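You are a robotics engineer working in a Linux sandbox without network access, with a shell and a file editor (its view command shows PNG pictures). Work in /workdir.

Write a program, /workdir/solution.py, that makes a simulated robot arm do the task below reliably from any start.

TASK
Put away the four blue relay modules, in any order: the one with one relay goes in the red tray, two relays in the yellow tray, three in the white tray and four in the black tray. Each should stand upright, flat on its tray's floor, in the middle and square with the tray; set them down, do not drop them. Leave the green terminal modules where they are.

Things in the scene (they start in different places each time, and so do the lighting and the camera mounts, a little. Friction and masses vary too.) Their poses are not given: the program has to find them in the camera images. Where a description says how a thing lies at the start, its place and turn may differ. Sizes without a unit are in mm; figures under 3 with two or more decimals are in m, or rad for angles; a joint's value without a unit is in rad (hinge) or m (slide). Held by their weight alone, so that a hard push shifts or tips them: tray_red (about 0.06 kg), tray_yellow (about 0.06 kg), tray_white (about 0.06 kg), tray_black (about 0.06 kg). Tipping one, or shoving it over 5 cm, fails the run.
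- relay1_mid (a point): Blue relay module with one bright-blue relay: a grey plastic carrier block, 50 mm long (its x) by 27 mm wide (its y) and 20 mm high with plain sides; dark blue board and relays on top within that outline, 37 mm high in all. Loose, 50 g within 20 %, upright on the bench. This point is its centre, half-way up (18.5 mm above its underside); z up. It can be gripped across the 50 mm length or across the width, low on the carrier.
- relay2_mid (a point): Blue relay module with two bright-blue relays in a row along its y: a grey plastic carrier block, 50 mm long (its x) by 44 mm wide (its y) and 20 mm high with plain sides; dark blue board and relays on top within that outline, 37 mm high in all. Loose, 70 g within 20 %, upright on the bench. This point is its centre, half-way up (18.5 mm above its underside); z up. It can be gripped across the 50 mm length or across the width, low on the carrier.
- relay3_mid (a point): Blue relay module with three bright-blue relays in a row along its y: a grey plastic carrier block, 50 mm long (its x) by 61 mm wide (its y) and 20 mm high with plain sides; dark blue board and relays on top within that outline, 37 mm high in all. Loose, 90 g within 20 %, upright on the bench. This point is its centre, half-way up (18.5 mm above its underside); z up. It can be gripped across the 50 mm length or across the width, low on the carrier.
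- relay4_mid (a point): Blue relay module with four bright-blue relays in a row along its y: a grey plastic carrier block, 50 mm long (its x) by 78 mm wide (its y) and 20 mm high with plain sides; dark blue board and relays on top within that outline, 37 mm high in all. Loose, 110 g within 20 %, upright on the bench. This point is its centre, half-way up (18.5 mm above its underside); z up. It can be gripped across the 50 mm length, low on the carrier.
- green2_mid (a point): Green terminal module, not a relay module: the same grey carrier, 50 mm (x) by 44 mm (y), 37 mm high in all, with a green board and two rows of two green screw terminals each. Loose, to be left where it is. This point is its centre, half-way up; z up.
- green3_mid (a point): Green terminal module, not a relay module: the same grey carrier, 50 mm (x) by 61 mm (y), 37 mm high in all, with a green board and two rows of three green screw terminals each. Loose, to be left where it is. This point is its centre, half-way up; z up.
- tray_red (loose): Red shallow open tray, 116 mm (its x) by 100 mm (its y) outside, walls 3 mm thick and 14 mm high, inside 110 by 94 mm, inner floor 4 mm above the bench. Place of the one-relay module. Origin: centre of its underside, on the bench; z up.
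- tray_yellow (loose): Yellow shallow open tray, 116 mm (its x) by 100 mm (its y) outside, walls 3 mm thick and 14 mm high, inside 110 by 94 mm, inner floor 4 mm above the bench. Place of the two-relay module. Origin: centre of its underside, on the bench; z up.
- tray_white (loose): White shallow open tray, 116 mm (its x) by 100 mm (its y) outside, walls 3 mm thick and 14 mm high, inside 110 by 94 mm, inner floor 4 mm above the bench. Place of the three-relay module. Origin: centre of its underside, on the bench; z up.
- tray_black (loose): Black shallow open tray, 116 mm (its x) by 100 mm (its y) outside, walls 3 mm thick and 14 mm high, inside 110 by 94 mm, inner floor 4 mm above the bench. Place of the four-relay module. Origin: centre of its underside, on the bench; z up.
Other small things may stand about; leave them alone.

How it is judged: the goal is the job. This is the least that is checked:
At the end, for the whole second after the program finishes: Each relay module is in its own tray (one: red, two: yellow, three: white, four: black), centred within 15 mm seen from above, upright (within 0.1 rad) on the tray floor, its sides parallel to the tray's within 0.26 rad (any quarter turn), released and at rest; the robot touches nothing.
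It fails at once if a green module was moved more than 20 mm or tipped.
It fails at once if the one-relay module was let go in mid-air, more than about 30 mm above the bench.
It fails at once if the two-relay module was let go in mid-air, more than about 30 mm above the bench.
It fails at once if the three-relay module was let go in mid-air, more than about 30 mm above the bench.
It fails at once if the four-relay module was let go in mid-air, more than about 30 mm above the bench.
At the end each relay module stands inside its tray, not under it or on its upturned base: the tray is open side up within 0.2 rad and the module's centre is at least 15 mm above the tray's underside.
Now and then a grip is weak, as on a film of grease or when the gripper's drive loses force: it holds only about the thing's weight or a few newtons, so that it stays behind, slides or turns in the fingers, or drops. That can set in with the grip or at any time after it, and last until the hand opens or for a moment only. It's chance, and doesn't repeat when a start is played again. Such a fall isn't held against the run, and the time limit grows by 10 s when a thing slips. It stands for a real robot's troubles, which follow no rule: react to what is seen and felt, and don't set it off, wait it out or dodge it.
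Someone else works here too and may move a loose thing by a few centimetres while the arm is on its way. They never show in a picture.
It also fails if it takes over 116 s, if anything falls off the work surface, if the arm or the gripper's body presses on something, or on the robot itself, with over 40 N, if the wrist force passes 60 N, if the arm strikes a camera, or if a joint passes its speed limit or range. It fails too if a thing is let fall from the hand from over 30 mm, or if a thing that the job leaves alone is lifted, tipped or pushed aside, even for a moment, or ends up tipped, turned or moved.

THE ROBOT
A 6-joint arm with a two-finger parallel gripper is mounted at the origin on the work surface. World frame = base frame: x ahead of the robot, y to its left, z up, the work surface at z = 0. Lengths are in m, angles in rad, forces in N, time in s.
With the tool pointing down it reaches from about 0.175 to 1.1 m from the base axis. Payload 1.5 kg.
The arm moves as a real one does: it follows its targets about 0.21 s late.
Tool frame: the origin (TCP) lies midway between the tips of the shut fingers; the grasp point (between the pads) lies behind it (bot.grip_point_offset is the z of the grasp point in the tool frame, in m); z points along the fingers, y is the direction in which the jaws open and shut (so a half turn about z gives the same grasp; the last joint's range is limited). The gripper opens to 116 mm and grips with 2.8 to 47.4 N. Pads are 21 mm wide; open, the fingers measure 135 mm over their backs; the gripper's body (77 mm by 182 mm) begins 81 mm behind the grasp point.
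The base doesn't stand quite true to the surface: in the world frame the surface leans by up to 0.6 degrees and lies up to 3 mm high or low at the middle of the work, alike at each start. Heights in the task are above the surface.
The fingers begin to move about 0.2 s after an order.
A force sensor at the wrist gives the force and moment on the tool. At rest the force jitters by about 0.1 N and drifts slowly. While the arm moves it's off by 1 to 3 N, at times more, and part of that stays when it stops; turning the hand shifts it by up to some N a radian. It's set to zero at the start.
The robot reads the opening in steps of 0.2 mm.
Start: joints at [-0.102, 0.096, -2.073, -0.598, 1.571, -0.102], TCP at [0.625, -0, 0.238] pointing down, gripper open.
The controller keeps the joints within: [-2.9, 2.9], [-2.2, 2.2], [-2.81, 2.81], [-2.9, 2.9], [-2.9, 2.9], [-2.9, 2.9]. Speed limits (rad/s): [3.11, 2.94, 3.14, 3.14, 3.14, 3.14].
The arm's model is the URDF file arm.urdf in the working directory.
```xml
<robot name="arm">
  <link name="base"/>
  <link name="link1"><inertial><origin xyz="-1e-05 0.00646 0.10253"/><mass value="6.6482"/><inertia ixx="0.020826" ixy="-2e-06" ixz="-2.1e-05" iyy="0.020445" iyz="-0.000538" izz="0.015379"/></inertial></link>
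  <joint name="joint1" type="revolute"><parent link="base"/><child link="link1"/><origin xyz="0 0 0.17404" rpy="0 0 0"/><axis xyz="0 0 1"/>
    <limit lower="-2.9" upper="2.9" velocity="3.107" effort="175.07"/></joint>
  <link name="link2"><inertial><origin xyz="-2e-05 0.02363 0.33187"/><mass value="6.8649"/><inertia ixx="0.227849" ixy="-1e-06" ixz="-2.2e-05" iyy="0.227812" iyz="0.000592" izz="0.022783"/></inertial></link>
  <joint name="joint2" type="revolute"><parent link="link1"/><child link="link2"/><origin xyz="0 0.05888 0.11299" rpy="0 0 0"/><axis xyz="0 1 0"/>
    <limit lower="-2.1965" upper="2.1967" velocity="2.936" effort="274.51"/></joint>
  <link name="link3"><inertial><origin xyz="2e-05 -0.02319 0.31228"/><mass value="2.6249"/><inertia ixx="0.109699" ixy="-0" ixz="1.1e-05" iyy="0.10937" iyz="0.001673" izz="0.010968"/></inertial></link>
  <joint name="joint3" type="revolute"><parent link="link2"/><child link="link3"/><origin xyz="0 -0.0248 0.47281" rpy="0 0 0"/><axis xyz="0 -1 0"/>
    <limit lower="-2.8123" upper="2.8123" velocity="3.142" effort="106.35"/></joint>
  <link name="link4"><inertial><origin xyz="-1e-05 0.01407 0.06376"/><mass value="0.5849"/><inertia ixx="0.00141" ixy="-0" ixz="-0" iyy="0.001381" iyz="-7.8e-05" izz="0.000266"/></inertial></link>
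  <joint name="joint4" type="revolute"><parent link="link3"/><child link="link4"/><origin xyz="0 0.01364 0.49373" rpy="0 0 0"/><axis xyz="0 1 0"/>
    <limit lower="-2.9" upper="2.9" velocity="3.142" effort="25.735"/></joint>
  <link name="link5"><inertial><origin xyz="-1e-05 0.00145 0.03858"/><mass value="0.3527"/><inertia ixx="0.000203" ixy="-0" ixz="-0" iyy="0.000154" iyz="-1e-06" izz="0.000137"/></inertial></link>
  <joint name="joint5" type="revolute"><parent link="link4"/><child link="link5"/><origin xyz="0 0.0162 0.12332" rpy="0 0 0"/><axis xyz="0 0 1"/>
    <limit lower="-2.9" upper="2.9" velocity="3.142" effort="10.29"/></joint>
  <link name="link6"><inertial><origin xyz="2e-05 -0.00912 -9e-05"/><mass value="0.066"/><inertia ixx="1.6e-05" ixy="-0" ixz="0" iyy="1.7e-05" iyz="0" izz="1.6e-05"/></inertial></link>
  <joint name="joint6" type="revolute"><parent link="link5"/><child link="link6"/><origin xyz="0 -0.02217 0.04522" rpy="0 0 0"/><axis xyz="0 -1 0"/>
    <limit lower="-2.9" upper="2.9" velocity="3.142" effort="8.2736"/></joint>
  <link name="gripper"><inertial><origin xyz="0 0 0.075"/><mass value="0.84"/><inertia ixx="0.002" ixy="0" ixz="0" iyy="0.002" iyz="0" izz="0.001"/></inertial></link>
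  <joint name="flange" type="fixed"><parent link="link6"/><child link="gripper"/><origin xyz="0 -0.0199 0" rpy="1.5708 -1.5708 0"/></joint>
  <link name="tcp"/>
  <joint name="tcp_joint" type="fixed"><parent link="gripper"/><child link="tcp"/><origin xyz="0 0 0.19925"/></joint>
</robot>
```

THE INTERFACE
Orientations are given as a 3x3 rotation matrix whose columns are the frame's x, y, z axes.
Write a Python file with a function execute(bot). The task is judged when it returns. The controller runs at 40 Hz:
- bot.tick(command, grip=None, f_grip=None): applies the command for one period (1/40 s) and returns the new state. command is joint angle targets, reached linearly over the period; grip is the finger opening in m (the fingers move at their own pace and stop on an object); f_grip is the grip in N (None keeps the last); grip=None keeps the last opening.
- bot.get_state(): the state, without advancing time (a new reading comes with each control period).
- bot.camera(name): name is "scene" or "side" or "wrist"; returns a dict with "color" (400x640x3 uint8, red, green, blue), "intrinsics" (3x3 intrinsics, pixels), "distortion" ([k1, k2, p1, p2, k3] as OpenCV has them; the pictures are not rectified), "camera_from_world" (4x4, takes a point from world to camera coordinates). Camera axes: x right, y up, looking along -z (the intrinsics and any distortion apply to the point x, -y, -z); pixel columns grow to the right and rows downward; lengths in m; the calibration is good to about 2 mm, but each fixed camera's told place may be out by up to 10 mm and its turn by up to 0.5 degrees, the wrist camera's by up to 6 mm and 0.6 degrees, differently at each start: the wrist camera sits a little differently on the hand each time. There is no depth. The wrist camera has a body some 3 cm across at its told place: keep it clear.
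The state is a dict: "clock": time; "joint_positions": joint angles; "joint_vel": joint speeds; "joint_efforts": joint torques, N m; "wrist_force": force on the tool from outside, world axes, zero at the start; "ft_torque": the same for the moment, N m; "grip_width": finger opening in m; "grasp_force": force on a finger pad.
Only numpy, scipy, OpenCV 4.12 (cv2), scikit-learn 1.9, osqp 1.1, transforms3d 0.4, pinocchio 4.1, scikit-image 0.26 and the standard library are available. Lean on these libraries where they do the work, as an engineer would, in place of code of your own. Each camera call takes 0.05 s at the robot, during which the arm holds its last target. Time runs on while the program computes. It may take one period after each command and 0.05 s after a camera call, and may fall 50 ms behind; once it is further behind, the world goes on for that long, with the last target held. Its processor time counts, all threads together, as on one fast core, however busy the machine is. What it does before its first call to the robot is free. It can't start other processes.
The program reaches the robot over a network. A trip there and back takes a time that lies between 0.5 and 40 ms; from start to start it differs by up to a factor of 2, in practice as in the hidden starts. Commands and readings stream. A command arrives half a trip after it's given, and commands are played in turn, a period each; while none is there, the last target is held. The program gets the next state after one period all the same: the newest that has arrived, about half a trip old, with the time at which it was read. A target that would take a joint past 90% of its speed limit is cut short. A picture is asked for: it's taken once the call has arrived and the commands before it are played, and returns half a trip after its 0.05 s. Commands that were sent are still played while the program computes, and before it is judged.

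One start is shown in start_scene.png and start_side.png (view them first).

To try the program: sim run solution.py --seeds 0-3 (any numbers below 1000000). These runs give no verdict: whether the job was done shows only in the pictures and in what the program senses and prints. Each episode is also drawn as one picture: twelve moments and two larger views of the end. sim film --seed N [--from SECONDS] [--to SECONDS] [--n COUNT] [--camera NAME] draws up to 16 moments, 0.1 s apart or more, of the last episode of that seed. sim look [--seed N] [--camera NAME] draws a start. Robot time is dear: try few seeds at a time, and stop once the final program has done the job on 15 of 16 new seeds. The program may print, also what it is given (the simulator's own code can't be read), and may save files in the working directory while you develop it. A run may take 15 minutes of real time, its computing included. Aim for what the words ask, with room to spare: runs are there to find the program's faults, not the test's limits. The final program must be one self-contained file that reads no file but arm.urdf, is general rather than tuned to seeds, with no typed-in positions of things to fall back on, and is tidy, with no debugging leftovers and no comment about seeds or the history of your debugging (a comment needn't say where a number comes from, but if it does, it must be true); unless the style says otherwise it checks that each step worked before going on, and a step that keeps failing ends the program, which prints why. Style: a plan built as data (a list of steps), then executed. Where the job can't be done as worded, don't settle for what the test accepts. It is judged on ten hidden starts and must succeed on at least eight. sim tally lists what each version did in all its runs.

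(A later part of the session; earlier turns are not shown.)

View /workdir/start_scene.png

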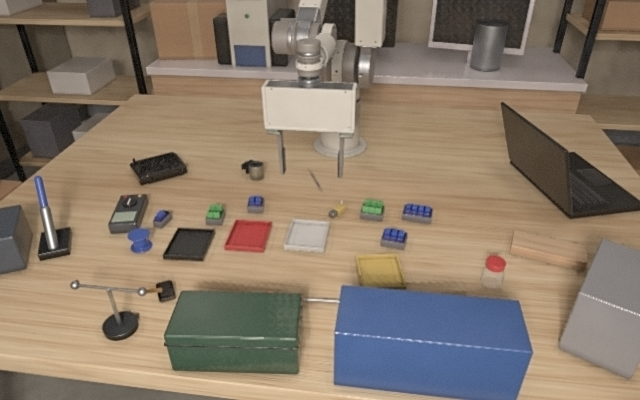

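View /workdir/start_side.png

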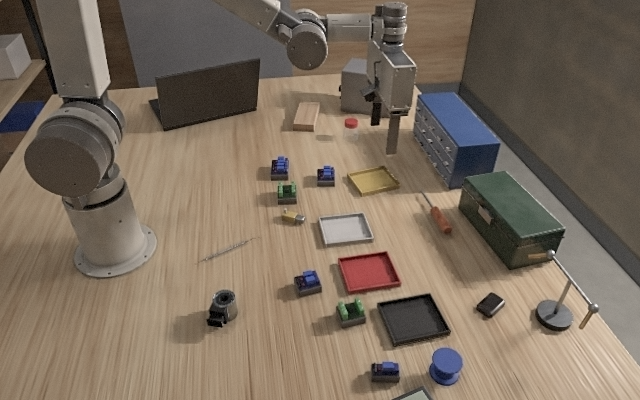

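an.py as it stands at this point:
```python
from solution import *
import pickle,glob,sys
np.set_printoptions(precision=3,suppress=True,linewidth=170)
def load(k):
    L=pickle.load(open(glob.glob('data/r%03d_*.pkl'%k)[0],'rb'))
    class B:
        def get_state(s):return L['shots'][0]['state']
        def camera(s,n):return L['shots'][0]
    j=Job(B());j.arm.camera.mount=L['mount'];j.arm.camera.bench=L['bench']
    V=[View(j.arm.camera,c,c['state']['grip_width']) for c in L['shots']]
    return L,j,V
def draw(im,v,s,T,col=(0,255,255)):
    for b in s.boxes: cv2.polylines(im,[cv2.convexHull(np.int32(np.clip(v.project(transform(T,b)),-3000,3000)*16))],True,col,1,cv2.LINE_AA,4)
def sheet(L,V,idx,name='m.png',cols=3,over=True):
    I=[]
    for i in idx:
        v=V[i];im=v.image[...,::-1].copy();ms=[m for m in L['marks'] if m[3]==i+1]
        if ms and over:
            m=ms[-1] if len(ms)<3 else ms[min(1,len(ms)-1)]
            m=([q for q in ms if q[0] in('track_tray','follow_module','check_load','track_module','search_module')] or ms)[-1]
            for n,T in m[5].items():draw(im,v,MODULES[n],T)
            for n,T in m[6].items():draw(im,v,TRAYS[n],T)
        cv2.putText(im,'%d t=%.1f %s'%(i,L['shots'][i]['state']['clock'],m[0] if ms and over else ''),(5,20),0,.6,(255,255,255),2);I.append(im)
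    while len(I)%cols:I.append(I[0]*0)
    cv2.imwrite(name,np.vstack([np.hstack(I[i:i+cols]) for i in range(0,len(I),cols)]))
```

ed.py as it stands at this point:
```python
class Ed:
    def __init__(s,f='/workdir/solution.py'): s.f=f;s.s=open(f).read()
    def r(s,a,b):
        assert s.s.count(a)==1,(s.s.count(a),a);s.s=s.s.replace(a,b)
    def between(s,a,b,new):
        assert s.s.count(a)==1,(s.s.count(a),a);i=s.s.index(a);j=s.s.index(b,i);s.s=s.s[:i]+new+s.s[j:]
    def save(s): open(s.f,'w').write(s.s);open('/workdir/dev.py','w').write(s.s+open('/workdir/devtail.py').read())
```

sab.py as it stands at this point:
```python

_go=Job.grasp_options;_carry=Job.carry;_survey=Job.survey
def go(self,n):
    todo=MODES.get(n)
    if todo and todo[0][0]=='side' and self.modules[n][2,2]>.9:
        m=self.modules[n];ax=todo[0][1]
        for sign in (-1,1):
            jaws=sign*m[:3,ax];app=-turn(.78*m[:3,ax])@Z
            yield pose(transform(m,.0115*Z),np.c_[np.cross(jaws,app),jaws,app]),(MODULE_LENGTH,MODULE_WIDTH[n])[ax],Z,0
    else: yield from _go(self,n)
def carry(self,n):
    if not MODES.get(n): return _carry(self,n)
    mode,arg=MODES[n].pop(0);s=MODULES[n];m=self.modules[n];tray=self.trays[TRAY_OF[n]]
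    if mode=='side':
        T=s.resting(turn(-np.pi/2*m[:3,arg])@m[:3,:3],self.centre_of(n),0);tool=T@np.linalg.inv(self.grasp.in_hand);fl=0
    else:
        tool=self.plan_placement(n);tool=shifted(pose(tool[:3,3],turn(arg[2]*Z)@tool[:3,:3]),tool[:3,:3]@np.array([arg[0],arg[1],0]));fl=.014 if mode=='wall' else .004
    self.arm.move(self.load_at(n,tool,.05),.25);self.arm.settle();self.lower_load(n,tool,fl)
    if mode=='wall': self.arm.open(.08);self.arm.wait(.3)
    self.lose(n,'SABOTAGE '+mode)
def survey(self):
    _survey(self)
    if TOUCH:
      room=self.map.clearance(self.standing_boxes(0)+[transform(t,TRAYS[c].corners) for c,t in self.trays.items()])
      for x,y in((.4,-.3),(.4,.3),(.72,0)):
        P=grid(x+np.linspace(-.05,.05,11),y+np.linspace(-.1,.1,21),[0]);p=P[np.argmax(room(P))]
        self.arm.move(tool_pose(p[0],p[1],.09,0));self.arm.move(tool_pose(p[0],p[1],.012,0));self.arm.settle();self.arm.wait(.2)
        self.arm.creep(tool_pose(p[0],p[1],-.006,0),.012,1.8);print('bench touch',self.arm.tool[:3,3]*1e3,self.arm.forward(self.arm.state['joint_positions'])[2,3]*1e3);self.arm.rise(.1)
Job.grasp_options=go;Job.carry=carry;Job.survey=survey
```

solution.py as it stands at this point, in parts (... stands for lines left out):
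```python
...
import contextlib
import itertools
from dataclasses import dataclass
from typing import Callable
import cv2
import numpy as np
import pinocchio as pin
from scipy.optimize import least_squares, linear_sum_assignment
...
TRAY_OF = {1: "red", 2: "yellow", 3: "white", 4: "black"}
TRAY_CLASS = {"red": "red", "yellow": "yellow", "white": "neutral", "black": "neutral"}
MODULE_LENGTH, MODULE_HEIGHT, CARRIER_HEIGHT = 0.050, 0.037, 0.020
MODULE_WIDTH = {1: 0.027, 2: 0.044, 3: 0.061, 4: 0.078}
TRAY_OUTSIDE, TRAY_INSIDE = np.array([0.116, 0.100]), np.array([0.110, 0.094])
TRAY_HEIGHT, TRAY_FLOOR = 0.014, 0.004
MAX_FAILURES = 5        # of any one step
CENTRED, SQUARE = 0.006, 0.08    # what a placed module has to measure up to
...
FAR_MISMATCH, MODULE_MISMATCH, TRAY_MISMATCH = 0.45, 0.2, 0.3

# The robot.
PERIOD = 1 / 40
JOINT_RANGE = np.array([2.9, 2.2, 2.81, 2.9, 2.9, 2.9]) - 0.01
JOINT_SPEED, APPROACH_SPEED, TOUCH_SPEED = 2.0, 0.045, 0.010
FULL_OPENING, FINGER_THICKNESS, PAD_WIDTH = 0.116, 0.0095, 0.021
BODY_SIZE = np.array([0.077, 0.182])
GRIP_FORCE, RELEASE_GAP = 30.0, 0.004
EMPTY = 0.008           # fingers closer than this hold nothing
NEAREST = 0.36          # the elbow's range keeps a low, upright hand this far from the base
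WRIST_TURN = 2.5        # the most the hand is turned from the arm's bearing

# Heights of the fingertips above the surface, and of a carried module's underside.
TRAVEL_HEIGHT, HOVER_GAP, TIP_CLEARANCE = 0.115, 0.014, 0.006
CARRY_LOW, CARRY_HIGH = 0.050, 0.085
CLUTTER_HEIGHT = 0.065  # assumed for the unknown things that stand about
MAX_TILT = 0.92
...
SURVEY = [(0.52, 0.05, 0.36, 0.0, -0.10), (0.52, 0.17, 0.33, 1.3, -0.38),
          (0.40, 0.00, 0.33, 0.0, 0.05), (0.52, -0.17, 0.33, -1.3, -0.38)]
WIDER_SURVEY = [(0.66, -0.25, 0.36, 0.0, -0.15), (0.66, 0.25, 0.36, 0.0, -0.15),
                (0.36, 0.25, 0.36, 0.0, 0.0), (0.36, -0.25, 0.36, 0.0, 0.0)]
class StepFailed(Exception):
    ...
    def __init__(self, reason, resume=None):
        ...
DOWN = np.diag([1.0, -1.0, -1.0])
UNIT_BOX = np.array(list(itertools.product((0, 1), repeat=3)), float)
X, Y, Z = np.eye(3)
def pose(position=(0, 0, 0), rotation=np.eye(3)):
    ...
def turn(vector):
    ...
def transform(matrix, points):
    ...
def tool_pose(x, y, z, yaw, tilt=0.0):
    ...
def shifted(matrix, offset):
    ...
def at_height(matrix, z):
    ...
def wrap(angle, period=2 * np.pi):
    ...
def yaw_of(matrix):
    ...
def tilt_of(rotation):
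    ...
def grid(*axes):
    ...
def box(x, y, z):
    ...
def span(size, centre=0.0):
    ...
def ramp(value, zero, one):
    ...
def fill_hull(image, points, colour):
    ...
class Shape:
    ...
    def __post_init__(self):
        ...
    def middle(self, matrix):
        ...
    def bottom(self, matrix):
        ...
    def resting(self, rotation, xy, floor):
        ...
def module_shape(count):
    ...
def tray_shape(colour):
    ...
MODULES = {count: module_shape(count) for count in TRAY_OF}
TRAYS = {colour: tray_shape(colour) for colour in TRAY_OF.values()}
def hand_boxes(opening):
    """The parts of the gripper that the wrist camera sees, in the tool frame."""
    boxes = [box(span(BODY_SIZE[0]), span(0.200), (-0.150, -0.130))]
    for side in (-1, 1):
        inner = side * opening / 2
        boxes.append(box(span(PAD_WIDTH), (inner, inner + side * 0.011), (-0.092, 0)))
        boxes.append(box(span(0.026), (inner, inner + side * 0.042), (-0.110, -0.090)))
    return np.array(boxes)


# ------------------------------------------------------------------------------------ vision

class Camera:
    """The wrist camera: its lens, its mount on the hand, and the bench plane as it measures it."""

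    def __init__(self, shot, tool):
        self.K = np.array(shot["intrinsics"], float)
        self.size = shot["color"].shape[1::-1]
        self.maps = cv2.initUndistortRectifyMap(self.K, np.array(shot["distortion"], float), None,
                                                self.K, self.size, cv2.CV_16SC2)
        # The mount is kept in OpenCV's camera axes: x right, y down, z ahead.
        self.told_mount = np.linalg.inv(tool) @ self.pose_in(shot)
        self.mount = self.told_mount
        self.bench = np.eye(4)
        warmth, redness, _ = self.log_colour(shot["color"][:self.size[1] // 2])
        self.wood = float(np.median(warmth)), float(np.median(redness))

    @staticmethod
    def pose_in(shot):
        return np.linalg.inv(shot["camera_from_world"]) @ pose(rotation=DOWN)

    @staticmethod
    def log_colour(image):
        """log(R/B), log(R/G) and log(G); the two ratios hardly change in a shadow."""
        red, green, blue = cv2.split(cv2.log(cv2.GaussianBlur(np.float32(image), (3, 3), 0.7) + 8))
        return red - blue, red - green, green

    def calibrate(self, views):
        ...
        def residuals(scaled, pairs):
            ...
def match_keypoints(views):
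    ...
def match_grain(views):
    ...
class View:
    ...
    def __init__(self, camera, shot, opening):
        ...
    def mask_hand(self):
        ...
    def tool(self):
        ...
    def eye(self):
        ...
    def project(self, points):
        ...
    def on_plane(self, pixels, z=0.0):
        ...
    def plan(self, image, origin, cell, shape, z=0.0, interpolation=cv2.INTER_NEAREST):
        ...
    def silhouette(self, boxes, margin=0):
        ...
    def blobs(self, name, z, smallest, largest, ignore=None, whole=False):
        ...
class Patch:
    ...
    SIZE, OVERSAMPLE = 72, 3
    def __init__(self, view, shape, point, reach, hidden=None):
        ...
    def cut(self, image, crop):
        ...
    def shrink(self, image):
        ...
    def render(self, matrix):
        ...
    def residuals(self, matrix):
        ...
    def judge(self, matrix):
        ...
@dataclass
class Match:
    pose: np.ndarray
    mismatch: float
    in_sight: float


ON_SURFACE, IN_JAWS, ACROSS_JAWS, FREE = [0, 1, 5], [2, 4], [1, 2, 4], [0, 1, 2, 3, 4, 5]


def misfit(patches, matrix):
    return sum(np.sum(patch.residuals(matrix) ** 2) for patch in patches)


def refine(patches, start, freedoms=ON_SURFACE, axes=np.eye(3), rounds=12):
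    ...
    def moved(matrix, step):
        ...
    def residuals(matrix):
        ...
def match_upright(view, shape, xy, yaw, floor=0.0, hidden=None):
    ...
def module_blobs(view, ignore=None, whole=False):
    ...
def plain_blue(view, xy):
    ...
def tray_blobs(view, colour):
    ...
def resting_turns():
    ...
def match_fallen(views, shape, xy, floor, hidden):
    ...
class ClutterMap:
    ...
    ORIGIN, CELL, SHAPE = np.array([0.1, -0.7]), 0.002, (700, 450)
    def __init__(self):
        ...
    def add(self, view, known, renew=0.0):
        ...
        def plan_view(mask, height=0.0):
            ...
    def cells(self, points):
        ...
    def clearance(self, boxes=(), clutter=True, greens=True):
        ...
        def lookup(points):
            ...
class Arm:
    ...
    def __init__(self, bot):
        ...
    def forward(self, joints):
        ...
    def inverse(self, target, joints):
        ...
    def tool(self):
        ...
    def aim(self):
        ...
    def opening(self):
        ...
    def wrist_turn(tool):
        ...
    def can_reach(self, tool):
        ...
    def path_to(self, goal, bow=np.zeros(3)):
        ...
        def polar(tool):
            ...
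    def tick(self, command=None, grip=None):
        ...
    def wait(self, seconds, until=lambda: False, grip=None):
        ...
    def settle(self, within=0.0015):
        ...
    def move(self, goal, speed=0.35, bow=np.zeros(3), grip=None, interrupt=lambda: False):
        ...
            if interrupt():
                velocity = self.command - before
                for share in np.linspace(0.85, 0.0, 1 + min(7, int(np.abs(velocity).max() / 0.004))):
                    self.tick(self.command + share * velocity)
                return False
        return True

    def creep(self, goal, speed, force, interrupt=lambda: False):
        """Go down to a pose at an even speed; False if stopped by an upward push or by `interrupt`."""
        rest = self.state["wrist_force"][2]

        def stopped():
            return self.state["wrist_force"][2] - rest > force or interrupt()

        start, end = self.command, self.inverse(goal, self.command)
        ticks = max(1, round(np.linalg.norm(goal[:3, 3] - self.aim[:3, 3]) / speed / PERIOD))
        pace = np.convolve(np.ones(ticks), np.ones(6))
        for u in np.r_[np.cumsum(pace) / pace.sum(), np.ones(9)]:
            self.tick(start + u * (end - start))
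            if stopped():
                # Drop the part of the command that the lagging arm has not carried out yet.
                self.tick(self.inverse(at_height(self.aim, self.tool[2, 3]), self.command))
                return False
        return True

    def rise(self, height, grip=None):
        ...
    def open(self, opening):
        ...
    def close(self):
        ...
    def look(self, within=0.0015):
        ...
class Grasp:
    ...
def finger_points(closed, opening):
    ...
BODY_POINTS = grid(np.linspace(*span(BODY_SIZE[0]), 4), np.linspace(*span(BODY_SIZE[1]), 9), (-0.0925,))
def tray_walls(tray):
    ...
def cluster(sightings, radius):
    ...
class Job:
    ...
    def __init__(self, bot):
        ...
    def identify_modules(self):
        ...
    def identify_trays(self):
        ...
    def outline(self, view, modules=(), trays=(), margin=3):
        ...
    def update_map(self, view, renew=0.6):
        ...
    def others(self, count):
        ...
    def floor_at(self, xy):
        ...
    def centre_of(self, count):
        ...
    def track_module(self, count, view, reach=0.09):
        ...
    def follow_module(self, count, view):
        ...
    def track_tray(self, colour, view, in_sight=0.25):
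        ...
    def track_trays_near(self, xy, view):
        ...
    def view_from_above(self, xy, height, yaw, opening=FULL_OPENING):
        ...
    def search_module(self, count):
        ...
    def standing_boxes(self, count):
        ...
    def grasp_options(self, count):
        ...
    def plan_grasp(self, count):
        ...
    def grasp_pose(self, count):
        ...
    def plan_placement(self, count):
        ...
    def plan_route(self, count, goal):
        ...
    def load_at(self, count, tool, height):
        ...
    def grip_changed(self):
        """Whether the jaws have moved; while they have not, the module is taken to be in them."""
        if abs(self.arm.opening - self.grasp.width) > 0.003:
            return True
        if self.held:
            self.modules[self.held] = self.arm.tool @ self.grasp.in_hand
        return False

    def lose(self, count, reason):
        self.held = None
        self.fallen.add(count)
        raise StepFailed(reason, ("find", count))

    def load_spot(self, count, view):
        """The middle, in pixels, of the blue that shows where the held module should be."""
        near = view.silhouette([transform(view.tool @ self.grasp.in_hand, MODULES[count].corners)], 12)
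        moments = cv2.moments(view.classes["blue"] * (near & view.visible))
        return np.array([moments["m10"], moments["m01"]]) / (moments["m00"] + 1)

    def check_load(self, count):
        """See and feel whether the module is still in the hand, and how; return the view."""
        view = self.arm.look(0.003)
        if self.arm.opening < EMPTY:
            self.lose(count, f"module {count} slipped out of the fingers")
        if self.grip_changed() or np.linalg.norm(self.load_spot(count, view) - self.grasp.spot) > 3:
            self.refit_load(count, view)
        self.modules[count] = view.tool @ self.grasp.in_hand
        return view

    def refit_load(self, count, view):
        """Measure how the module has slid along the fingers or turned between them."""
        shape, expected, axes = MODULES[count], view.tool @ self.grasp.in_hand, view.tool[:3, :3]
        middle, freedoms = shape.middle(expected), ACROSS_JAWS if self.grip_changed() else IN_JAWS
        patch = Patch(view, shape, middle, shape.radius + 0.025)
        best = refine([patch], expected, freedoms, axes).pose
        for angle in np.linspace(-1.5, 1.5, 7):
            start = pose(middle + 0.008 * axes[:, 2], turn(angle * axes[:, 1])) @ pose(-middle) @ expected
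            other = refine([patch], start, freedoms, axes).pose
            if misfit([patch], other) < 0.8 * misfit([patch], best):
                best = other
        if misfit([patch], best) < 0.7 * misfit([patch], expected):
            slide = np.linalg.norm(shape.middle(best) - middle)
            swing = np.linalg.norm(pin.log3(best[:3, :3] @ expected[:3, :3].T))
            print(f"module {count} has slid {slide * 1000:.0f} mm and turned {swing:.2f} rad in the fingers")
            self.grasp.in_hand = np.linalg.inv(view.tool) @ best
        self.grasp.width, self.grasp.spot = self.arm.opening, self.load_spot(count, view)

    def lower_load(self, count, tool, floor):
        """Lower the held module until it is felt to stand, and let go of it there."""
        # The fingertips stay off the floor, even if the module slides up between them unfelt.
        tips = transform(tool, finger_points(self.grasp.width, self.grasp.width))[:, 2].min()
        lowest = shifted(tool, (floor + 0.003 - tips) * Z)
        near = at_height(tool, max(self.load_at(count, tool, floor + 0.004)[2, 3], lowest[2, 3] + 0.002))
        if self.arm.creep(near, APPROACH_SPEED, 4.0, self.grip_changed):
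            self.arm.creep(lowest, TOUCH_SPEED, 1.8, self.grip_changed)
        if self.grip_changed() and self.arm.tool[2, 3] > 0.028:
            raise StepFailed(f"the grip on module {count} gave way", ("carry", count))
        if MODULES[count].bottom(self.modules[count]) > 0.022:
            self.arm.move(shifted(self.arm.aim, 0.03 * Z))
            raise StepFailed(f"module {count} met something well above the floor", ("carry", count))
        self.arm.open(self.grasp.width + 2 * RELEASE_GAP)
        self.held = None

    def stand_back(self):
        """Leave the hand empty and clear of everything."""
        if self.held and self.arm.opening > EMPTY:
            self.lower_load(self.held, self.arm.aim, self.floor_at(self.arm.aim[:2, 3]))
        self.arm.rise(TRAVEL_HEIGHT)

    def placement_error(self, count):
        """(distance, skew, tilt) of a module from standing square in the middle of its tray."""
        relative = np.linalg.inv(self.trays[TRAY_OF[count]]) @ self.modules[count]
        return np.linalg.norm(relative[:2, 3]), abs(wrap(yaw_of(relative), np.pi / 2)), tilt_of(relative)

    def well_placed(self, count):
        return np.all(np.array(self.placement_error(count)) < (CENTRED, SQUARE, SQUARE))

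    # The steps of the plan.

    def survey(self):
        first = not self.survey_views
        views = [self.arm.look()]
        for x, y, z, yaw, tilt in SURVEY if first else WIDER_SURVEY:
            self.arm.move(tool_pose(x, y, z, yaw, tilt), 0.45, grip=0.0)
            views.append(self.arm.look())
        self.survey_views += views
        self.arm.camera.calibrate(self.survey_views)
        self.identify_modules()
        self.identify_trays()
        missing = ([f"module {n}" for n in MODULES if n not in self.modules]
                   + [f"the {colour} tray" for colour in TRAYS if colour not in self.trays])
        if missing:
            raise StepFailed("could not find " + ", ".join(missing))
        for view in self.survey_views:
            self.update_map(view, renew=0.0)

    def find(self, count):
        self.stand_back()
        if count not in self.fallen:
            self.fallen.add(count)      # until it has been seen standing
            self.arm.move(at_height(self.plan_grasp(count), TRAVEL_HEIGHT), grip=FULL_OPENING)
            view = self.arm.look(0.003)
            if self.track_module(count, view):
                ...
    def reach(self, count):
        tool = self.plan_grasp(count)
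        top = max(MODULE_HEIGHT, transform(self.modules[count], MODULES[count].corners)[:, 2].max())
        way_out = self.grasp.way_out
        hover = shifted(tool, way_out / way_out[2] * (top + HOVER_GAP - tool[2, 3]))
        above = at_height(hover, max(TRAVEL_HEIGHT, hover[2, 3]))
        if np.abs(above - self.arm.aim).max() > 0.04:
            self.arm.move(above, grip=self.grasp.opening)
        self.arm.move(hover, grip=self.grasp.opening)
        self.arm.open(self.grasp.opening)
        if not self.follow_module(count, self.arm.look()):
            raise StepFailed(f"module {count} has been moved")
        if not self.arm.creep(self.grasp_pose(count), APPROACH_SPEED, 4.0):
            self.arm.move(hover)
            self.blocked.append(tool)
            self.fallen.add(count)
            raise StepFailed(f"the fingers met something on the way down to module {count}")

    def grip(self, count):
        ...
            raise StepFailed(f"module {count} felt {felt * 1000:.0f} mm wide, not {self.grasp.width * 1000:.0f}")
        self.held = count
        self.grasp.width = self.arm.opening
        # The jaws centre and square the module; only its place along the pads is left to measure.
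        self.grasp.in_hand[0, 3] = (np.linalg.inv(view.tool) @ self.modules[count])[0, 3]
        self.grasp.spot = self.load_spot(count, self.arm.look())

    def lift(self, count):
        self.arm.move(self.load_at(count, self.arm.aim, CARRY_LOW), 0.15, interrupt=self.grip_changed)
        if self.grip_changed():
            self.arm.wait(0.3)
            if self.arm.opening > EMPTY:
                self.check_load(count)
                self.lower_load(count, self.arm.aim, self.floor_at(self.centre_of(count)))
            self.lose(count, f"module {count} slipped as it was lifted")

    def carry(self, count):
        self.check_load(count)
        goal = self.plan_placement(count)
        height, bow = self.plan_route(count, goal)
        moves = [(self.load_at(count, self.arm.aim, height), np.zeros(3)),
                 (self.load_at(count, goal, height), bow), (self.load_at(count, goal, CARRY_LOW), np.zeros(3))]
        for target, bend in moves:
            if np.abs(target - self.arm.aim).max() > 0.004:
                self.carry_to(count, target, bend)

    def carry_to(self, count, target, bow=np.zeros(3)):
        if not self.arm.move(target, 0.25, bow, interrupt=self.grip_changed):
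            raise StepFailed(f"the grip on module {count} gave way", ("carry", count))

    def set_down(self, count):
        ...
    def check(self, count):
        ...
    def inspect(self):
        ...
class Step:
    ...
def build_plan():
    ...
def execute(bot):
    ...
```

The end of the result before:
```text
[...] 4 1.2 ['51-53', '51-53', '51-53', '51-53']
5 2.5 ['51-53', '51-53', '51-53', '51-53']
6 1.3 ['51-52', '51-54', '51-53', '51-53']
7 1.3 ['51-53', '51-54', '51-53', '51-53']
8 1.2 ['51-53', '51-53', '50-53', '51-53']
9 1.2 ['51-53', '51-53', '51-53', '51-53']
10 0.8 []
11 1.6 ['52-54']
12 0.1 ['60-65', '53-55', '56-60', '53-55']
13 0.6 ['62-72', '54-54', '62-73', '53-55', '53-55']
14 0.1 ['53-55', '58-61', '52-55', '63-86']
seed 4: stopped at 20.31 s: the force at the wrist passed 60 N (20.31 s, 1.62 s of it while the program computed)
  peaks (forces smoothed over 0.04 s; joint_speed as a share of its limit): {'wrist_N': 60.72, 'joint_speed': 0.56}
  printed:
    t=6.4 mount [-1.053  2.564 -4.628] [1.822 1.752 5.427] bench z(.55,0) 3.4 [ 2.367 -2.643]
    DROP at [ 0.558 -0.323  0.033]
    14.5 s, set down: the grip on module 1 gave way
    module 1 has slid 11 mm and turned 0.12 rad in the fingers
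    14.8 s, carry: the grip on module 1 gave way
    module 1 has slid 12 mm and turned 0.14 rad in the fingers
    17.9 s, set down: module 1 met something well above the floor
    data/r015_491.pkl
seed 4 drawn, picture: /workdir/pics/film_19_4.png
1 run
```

```bash
cd /workdir; python - <<'E'
from an import *
L,j,V=load(15)
print(' | '.join('%.2f z%.0f w%.1f F%.0f fz%.1f'%(s['clock'],j.arm.forward(s['joint_positions'])[2,3]*1e3,s['grip_width']*1e3,s['grasp_force'],s['wrist_force'][2]) for c,g,s in L['ticks'][::3] if 13.9<s['clock']))
for m in L['marks'][-22:]:print(m[0],m[2],m[3],m[7][:3,3])
sheet(L,V,range(len(V)-6,len(V)))
E
sim film --seed 4 --from 14 --to 20.3 --n 12 --camera side
```

View /workdir/m.png

```text
13.95 z37 w49.7 F30 fz-1.2 | 14.03 z37 w49.7 F30 fz-0.2 | 14.10 z37 w49.7 F30 fz-0.9 | 14.18 z37 w49.7 F30 fz-0.4 | 14.25 z37 w51.1 F0 fz-0.3 | 14.32 z37 w52.4 F0 fz-0.3 | 14.52 z36 w41.5 F0 fz0.3 | 14.78 z38 w17.9 F69 fz24.7 | 14.85 z39 w17.7 F67 fz13.3 | 14.93 z39 w17.7 F66 fz13.3 | 15.00 z39 w17.7 F66 fz13.3 | 15.07 z39 w17.7 F66 fz13.3 | 15.15 z39 w17.7 F66 fz13.3 | 15.22 z39 w17.7 F66 fz13.3 | 15.30 z39 w17.7 F66 fz13.2 | 15.38 z39 w17.7 F66 fz13.3 | 15.45 z39 w17.7 F66 fz13.4 | 15.53 z39 w17.7 F66 fz13.4 | 15.60 z39 w17.7 F66 fz13.4 | 15.68 z39 w17.7 F66 fz13.4 | 15.75 z39 w17.7 F66 fz13.4 | 16.02 z39 w17.7 F66 fz13.3 | 16.09 z39 w17.7 F67 fz11.2 | 16.17 z40 w18.1 F34 fz-0.6 | 16.24 z40 w18.1 F35 fz5.6 | 16.32 z40 w18.1 F40 fz29.4 | 16.39 z40 w18.1 F42 fz38.7 | 16.47 z40 w18.1 F42 fz36.3 | 16.54 z40 w18.1 F42 fz34.9 | 16.62 z41 w18.1 F42 fz32.6 | 16.69 z41 w18.1 F42 fz32.0 | 16.77 z41 w18.1 F42 fz31.6 | 16.84 z41 w18.1 F42 fz31.4 | 16.92 z41 w18.1 F42 fz31.2 | 16.99 z41 w18.1 F42 fz31.2 | 17.07 z41 w18.1 F42 fz31.1 | 17.14 z41 w18.1 F42 fz31.2 | 17.22 z41 w18.1 F42 fz31.2 | 17.41 z41 w18.1 F42 fz31.1 | 17.48 z41 w18.1 F42 fz31.9 | 17.56 z41 w18.1 F43 fz36.0 | 17.63 z40 w18.1 F45 fz46.6 | 17.71 z40 w18.3 F41 fz22.8 | 17.78 z41 w18.1 F38 fz7.2 |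 17.86 z43 w18.1 F35 fz-2.0 | 17.93 z49 w18.1 F35 fz-1.4 | 18.01 z58 w18.1 F35 fz-0.3 | 18.08 z66 w18.1 F35 fz-0.1 | 18.16 z70 w18.1 F35 fz-0.7 | 18.23 z70 w18.1 F35 fz-1.3 | 18.37 z70 w18.1 F35 fz-1.6 | 18.44 z69 w18.1 F35 fz-1.1 | 18.52 z69 w18.1 F35 fz-1.1 | 18.59 z68 w18.1 F35 fz-1.2 | 18.67 z63 w18.1 F35 fz-0.1 | 18.74 z52 w18.1 F35 fz-1.0 | 18.82 z41 w18.1 F42 fz26.6 | 18.89 z40 w18.3 F46 fz51.4 | 18.97 z40 w18.3 F46 fz50.5 | 19.04 z40 w18.3 F46 fz49.8 | 19.12 z40 w18.3 F46 fz49.9 | 19.19 z40 w18.3 F46 fz52.3 | 19.27 z40 w18.3 F46 fz52.6 | 19.34 z40 w18.3 F46 fz48.7 | 19.42 z40 w18.3 F46 fz49.5 | 19.49 z40 w18.3 F46 fz49.4 | 19.57 z40 w18.3 F46 fz49.4 | 19.64 z40 w18.3 F46 fz49.3 | 19.72 z40 w18.3 F46 fz49.4 | 19.79 z40 w18.3 F46 fz49.5 | 19.87 z40 w18.3 F46 fz49.4 | 19.94 z40 w18.3 F46 fz49.4 | 20.02 z40 w18.3 F46 fz49.4 | 20.16 z40 w18.3 F46 fz49.5 | 20.23 z40 w18.3 F47 fz50.8
check_load 14.5167 13 [-0.002  0.011  0.005]
plan_placement 14.5167 13 [-0.002  0.011  0.005]
plan_route 14.5167 13 [-0.002  0.011  0.005]
carry 14.75 13 [-0.002  0.011  0.005]
check_load 15.75 14 [-0.005  0.001 -0.001]
plan_placement 15.75 14 [-0.005  0.001 -0.001]
plan_route 15.75 14 [-0.005  0.001 -0.001]
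carry 16.2417 14 [-0.005  0.001 -0.001]
check_load 17.2417 15 [-0.005  0.001 -0.001]
track_tray 17.2417 15 [-0.005  0.001 -0.001]
plan_placement 17.2417 15 [-0.005  0.001 -0.001]
lower_load 17.9333 15 [-0.005  0.001 -0.001]
set_down 17.9333 15 [-0.005  0.001 -0.001]
check_load 18.2583 16 [-0.005  0.001 -0.001]
plan_placement 18.2583 16 [-0.005  0.001 -0.001]
plan_route 18.2583 16 [-0.005  0.001 -0.001]
carry 19.0167 16 [-0.005  0.001 -0.001]
check_load 20.0167 17 [-0.005  0.001 -0.001]
track_tray 20.0167 17 [-0.005  0.001 -0.001]
plan_placement 20.0167 17 [-0.005  0.001 -0.001]
lower_load 20.2833 17 [-0.005  0.001 -0.001]
set_down 20.2833 17 [-0.005  0.001 -0.001]
picture: /workdir/pics/part_1_4.png
```

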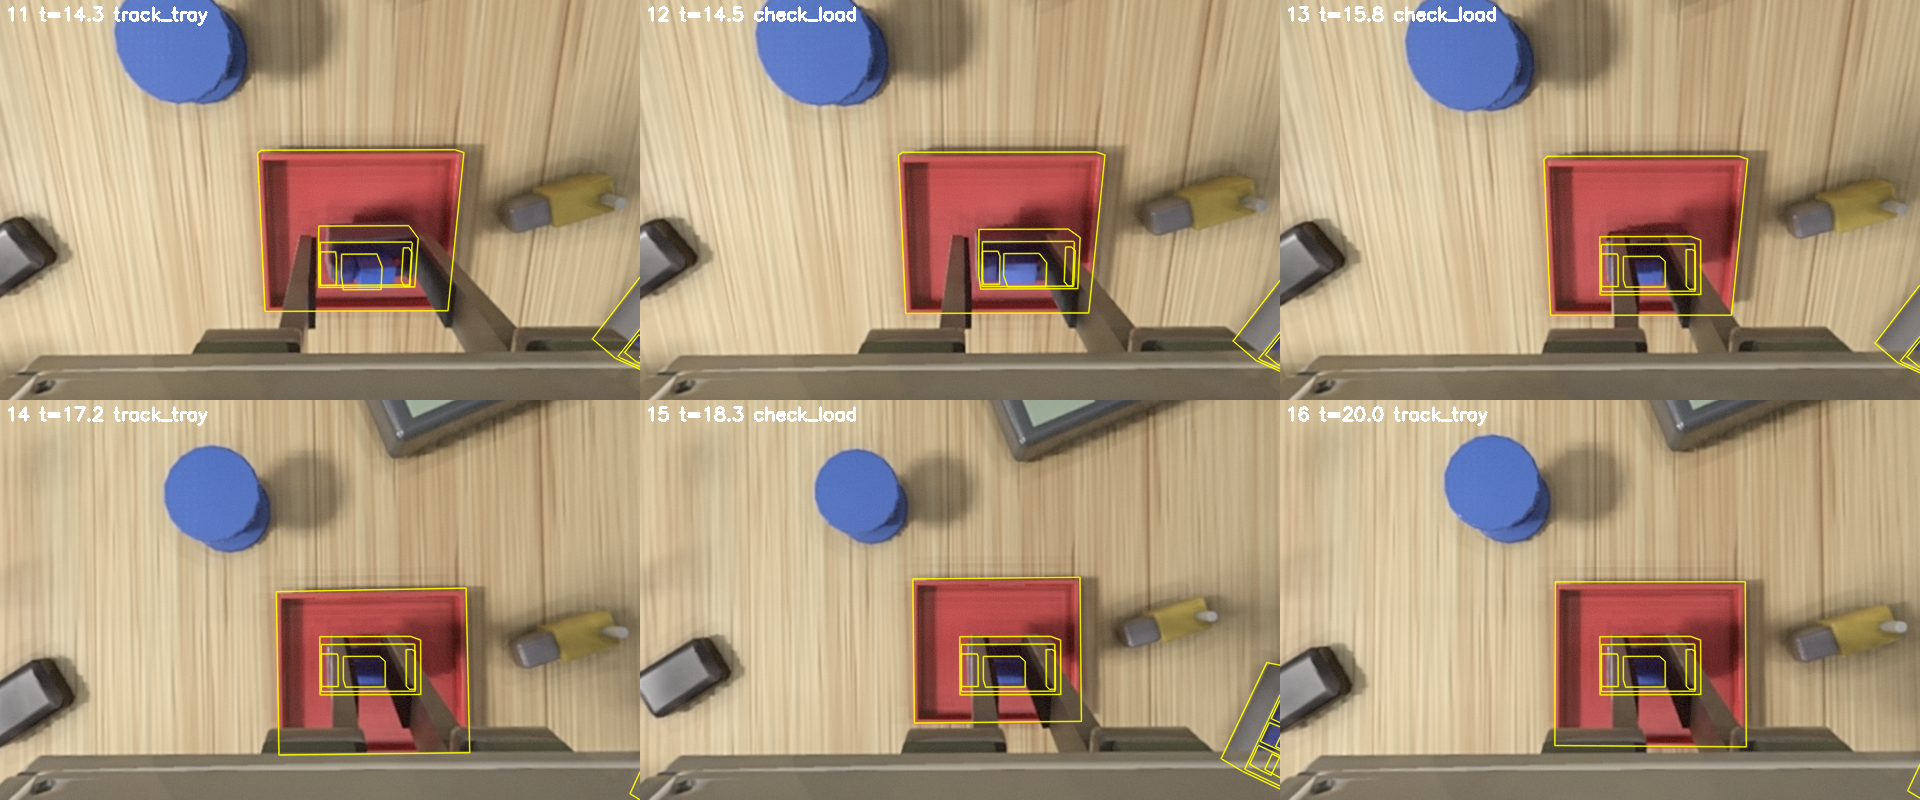

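```bash
cd /workdir; python - <<'E'
from ed import Ed
e=Ed()
e.r("ON_SURFACE, IN_JAWS, ACROSS_JAWS, FREE = [0, 1, 5], [2, 4], [1, 2, 4], [0, 1, 2, 3, 4, 5]","ON_SURFACE, IN_JAWS, FREE = [0, 1, 5], [2, 4], [0, 1, 2, 3, 4, 5]")
e.between("    def creep(self","        start, end = self.command",'''    def creep(self, goal, speed, force, interrupt=lambda: False):
        """Go down to a pose at an even speed; False if stopped by that upward force or by `interrupt`."""
        def stopped():
            return self.upward_force > force or interrupt()

''')
e.r('''    @staticmethod
    def wrist_turn''','''    @property
    def upward_force(self):
        return self.state["wrist_force"][2]

    @staticmethod
    def wrist_turn''')
e.r("APPROACH_SPEED, 4.0):\n            self.arm.move(hover)","APPROACH_SPEED, self.arm.upward_force + BUMP_FORCE):\n            self.arm.move(hover)")
e.r("GRIP_FORCE, RELEASE_GAP = 30.0, 0.004\n","GRIP_FORCE, BUMP_FORCE, TOUCH_FORCE = 30.0, 4.0, 1.8\nRELEASE_GAP = 0.004\n")
e.between("    def check_load(self","    def stand_back(",'''    def check_load(self, count):
        """See and feel whether the module is still in the hand, and how; return the view."""
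        view = self.arm.look(0.003)
        if self.grip_changed():
            self.recover_slip(count)
        if np.linalg.norm(self.load_spot(count, view) - self.grasp.spot) > 3:
            self.refit_load(count, view)
        self.modules[count] = view.tool @ self.grasp.in_hand
        return view

    def refit_load(self, count, view):
        """Measure how the module has slid along the fingers or turned between them."""
        shape, expected, axes = MODULES[count], view.tool @ self.grasp.in_hand, view.tool[:3, :3]
        middle = shape.middle(expected)
        patch = Patch(view, shape, middle, shape.radius + 0.025)
        best = refine([patch], expected, IN_JAWS, axes).pose
        for angle in np.linspace(-1.5, 1.5, 7):
            start = pose(middle + 0.008 * axes[:, 2], turn(angle * axes[:, 1])) @ pose(-middle) @ expected
            other = refine([patch], start, IN_JAWS, axes).pose
            if misfit([patch], other) < 0.8 * misfit([patch], best):
                best = other
        if misfit([patch], best) < 0.7 * misfit([patch], expected):
            slide = np.linalg.norm(shape.middle(best) - middle)
            swing = np.linalg.norm(pin.log3(best[:3, :3] @ expected[:3, :3].T))
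            print(f"module {count} has slid {slide * 1000:.0f} mm and turned {swing:.2f} rad in the fingers")
            self.grasp.in_hand = np.linalg.inv(view.tool) @ best
        self.grasp.spot = self.load_spot(count, view)

    def feel_down(self, tool, floor, drop, interrupt):
        """Go down to a tool pose until the load is supported, briskly while it must still be clear.

        `drop` is the most that the load hangs below the tool. The fingertips stay off the floor,
        even if the load slides up between them unfelt.
        """
        tips = transform(tool, finger_points(self.arm.opening, self.arm.opening))[:, 2].min()
        lowest = shifted(tool, (floor + 0.003 - tips) * Z)
        near = at_height(tool, max(floor + drop + 0.004, lowest[2, 3] + 0.002))
        rest = min(self.arm.upward_force, BUMP_FORCE)
        if near[2, 3] < self.arm.aim[2, 3] and not self.arm.creep(near, APPROACH_SPEED, rest + BUMP_FORCE, interrupt):
            self.arm.wait(0.2)
        self.arm.creep(lowest, TOUCH_SPEED, rest + TOUCH_FORCE, interrupt)

    def release(self):
        self.arm.open(self.arm.opening + 2 * RELEASE_GAP)
        self.held = None

    def lower_load(self, count, tool, floor):
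        """Lower the held module until it is felt to stand, and let go of it there."""
        self.feel_down(tool, floor, self.load_at(count, tool, 0.0)[2, 3], self.grip_changed)
        if self.grip_changed():
            self.recover_slip(count)
        if MODULES[count].bottom(self.modules[count]) > 0.024:
            self.arm.move(shifted(self.arm.aim, 0.02 * Z))
            raise StepFailed(f"module {count} met something well above the floor", ("carry", count))
        self.release()

    def recover_slip(self, count, under_way=False):
        """The jaws have moved: the module is gone, or caught again by its relays in some unknown way.

        A caught one is put down by feel, in its tray if it was under way. Then it is looked for anew.
        """
        def empty():
            return self.arm.opening < EMPTY

        self.arm.close()
        if under_way and not empty():
            self.arm.rise(CARRY_LOW + MODULE_HEIGHT)
            above = shifted(self.arm.aim, (self.trays[TRAY_OF[count]] - self.arm.aim)[:3, 3] * (1, 1, 0))
            self.arm.move(above, 0.25, interrupt=empty)
            self.arm.settle()
            self.modules[count] = self.arm.tool @ self.grasp.in_hand
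        if not empty():
            self.feel_down(self.arm.aim, self.floor_at(self.arm.aim[:2, 3]), MODULE_HEIGHT, empty)
            self.release()
        self.held = None
        self.fallen.add(count)
        raise StepFailed(f"module {count} slipped from the grip", ("find", count))

''')
e.between("    def lose(self","    def load_spot","")
e.between("    def lift(self","    def carry(self",'''    def lift(self, count):
        if not self.arm.move(self.load_at(count, self.arm.aim, CARRY_LOW), 0.15, interrupt=self.grip_changed):
            self.recover_slip(count)
        self.check_load(count)

''')
e.r('''        self.check_load(count)
        goal = self.plan_placement(count)''','''        goal = self.plan_placement(count)''')
e.r('''            raise StepFailed(f"the grip on module {count} gave way", ("carry", count))

    def set_down''','''            self.recover_slip(count, under_way=True)

    def set_down''')
e.save()
E
sed -i "s/self.lose(n,'SABOTAGE '+mode)/self.fallen.add(n);raise StepFailed('SABOTAGE '+mode,('find',n))/" sab.py
sed -i "s/DROPS=.*/DROPS={1:('carry',0.9),2:('lower',.2),3:('carry',2.3),4:('carry',1.3)}/" drop.py
cat dev.py drop.py > s4.py; sim run s4.py --seeds 4
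```

```text
seed 4: ran (88.97 s, 3.64 s of it while the program computed)
  peaks (forces smoothed over 0.04 s; joint_speed as a share of its limit): {'wrist_N': 27.13, 'joint_speed': 0.61}
  printed:
    t=6.4 mount [-1.053  2.564 -4.628] [1.822 1.752 5.427] bench z(.55,0) 3.4 [ 2.367 -2.643]
    DROP at [ 0.557 -0.321  0.033]
    15.4 s, set down: module 1 slipped from the grip
      search 1 [ 0.557 -0.317  0.004] z axis [0. 0. 1.]
      touch: module bottom -0.6 mm over floor world tcp [ 561.15  -327.648   13.734]
    module 1 is 1.7 mm and 0.004 rad off in the red tray
    DROP at [0.588 0.338 0.028]
    38.5 s, set down: module 2 slipped from the grip
      search 2 [0.592 0.339 0.004] z axis [0. 0. 1.]
    module 2 is 2.9 mm and 0.020 rad off in the yellow tray
    DROP at [0.605 0.185 0.015]
      touch: module bottom 4.6 mm over floor world tcp [605.986 185.068  17.619]
    module 3 is 1.9 mm and 0.013 rad off in the white tray
    DROP at [ 0.612 -0.141  0.033]
    67.6 s, carry: module 4 slipped from the grip
      search 4 [ 0.711 -0.073  0.01 ] z axis [-0.367 -0.103  0.924]
      touch: module bottom -0.9 mm over floor world tcp [767.089 -30.809  18.961]
    module 4 is 2.5 mm and 0.026 rad off in the black tray
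    module 4 is 2.6 mm and 0.024 rad off in the black tray
    All four modules are in their trays after 87.4 s.
    data/r016_491.pkl
seed 4 drawn, picture: /workdir/pics/film_20_4.png
1 run
```

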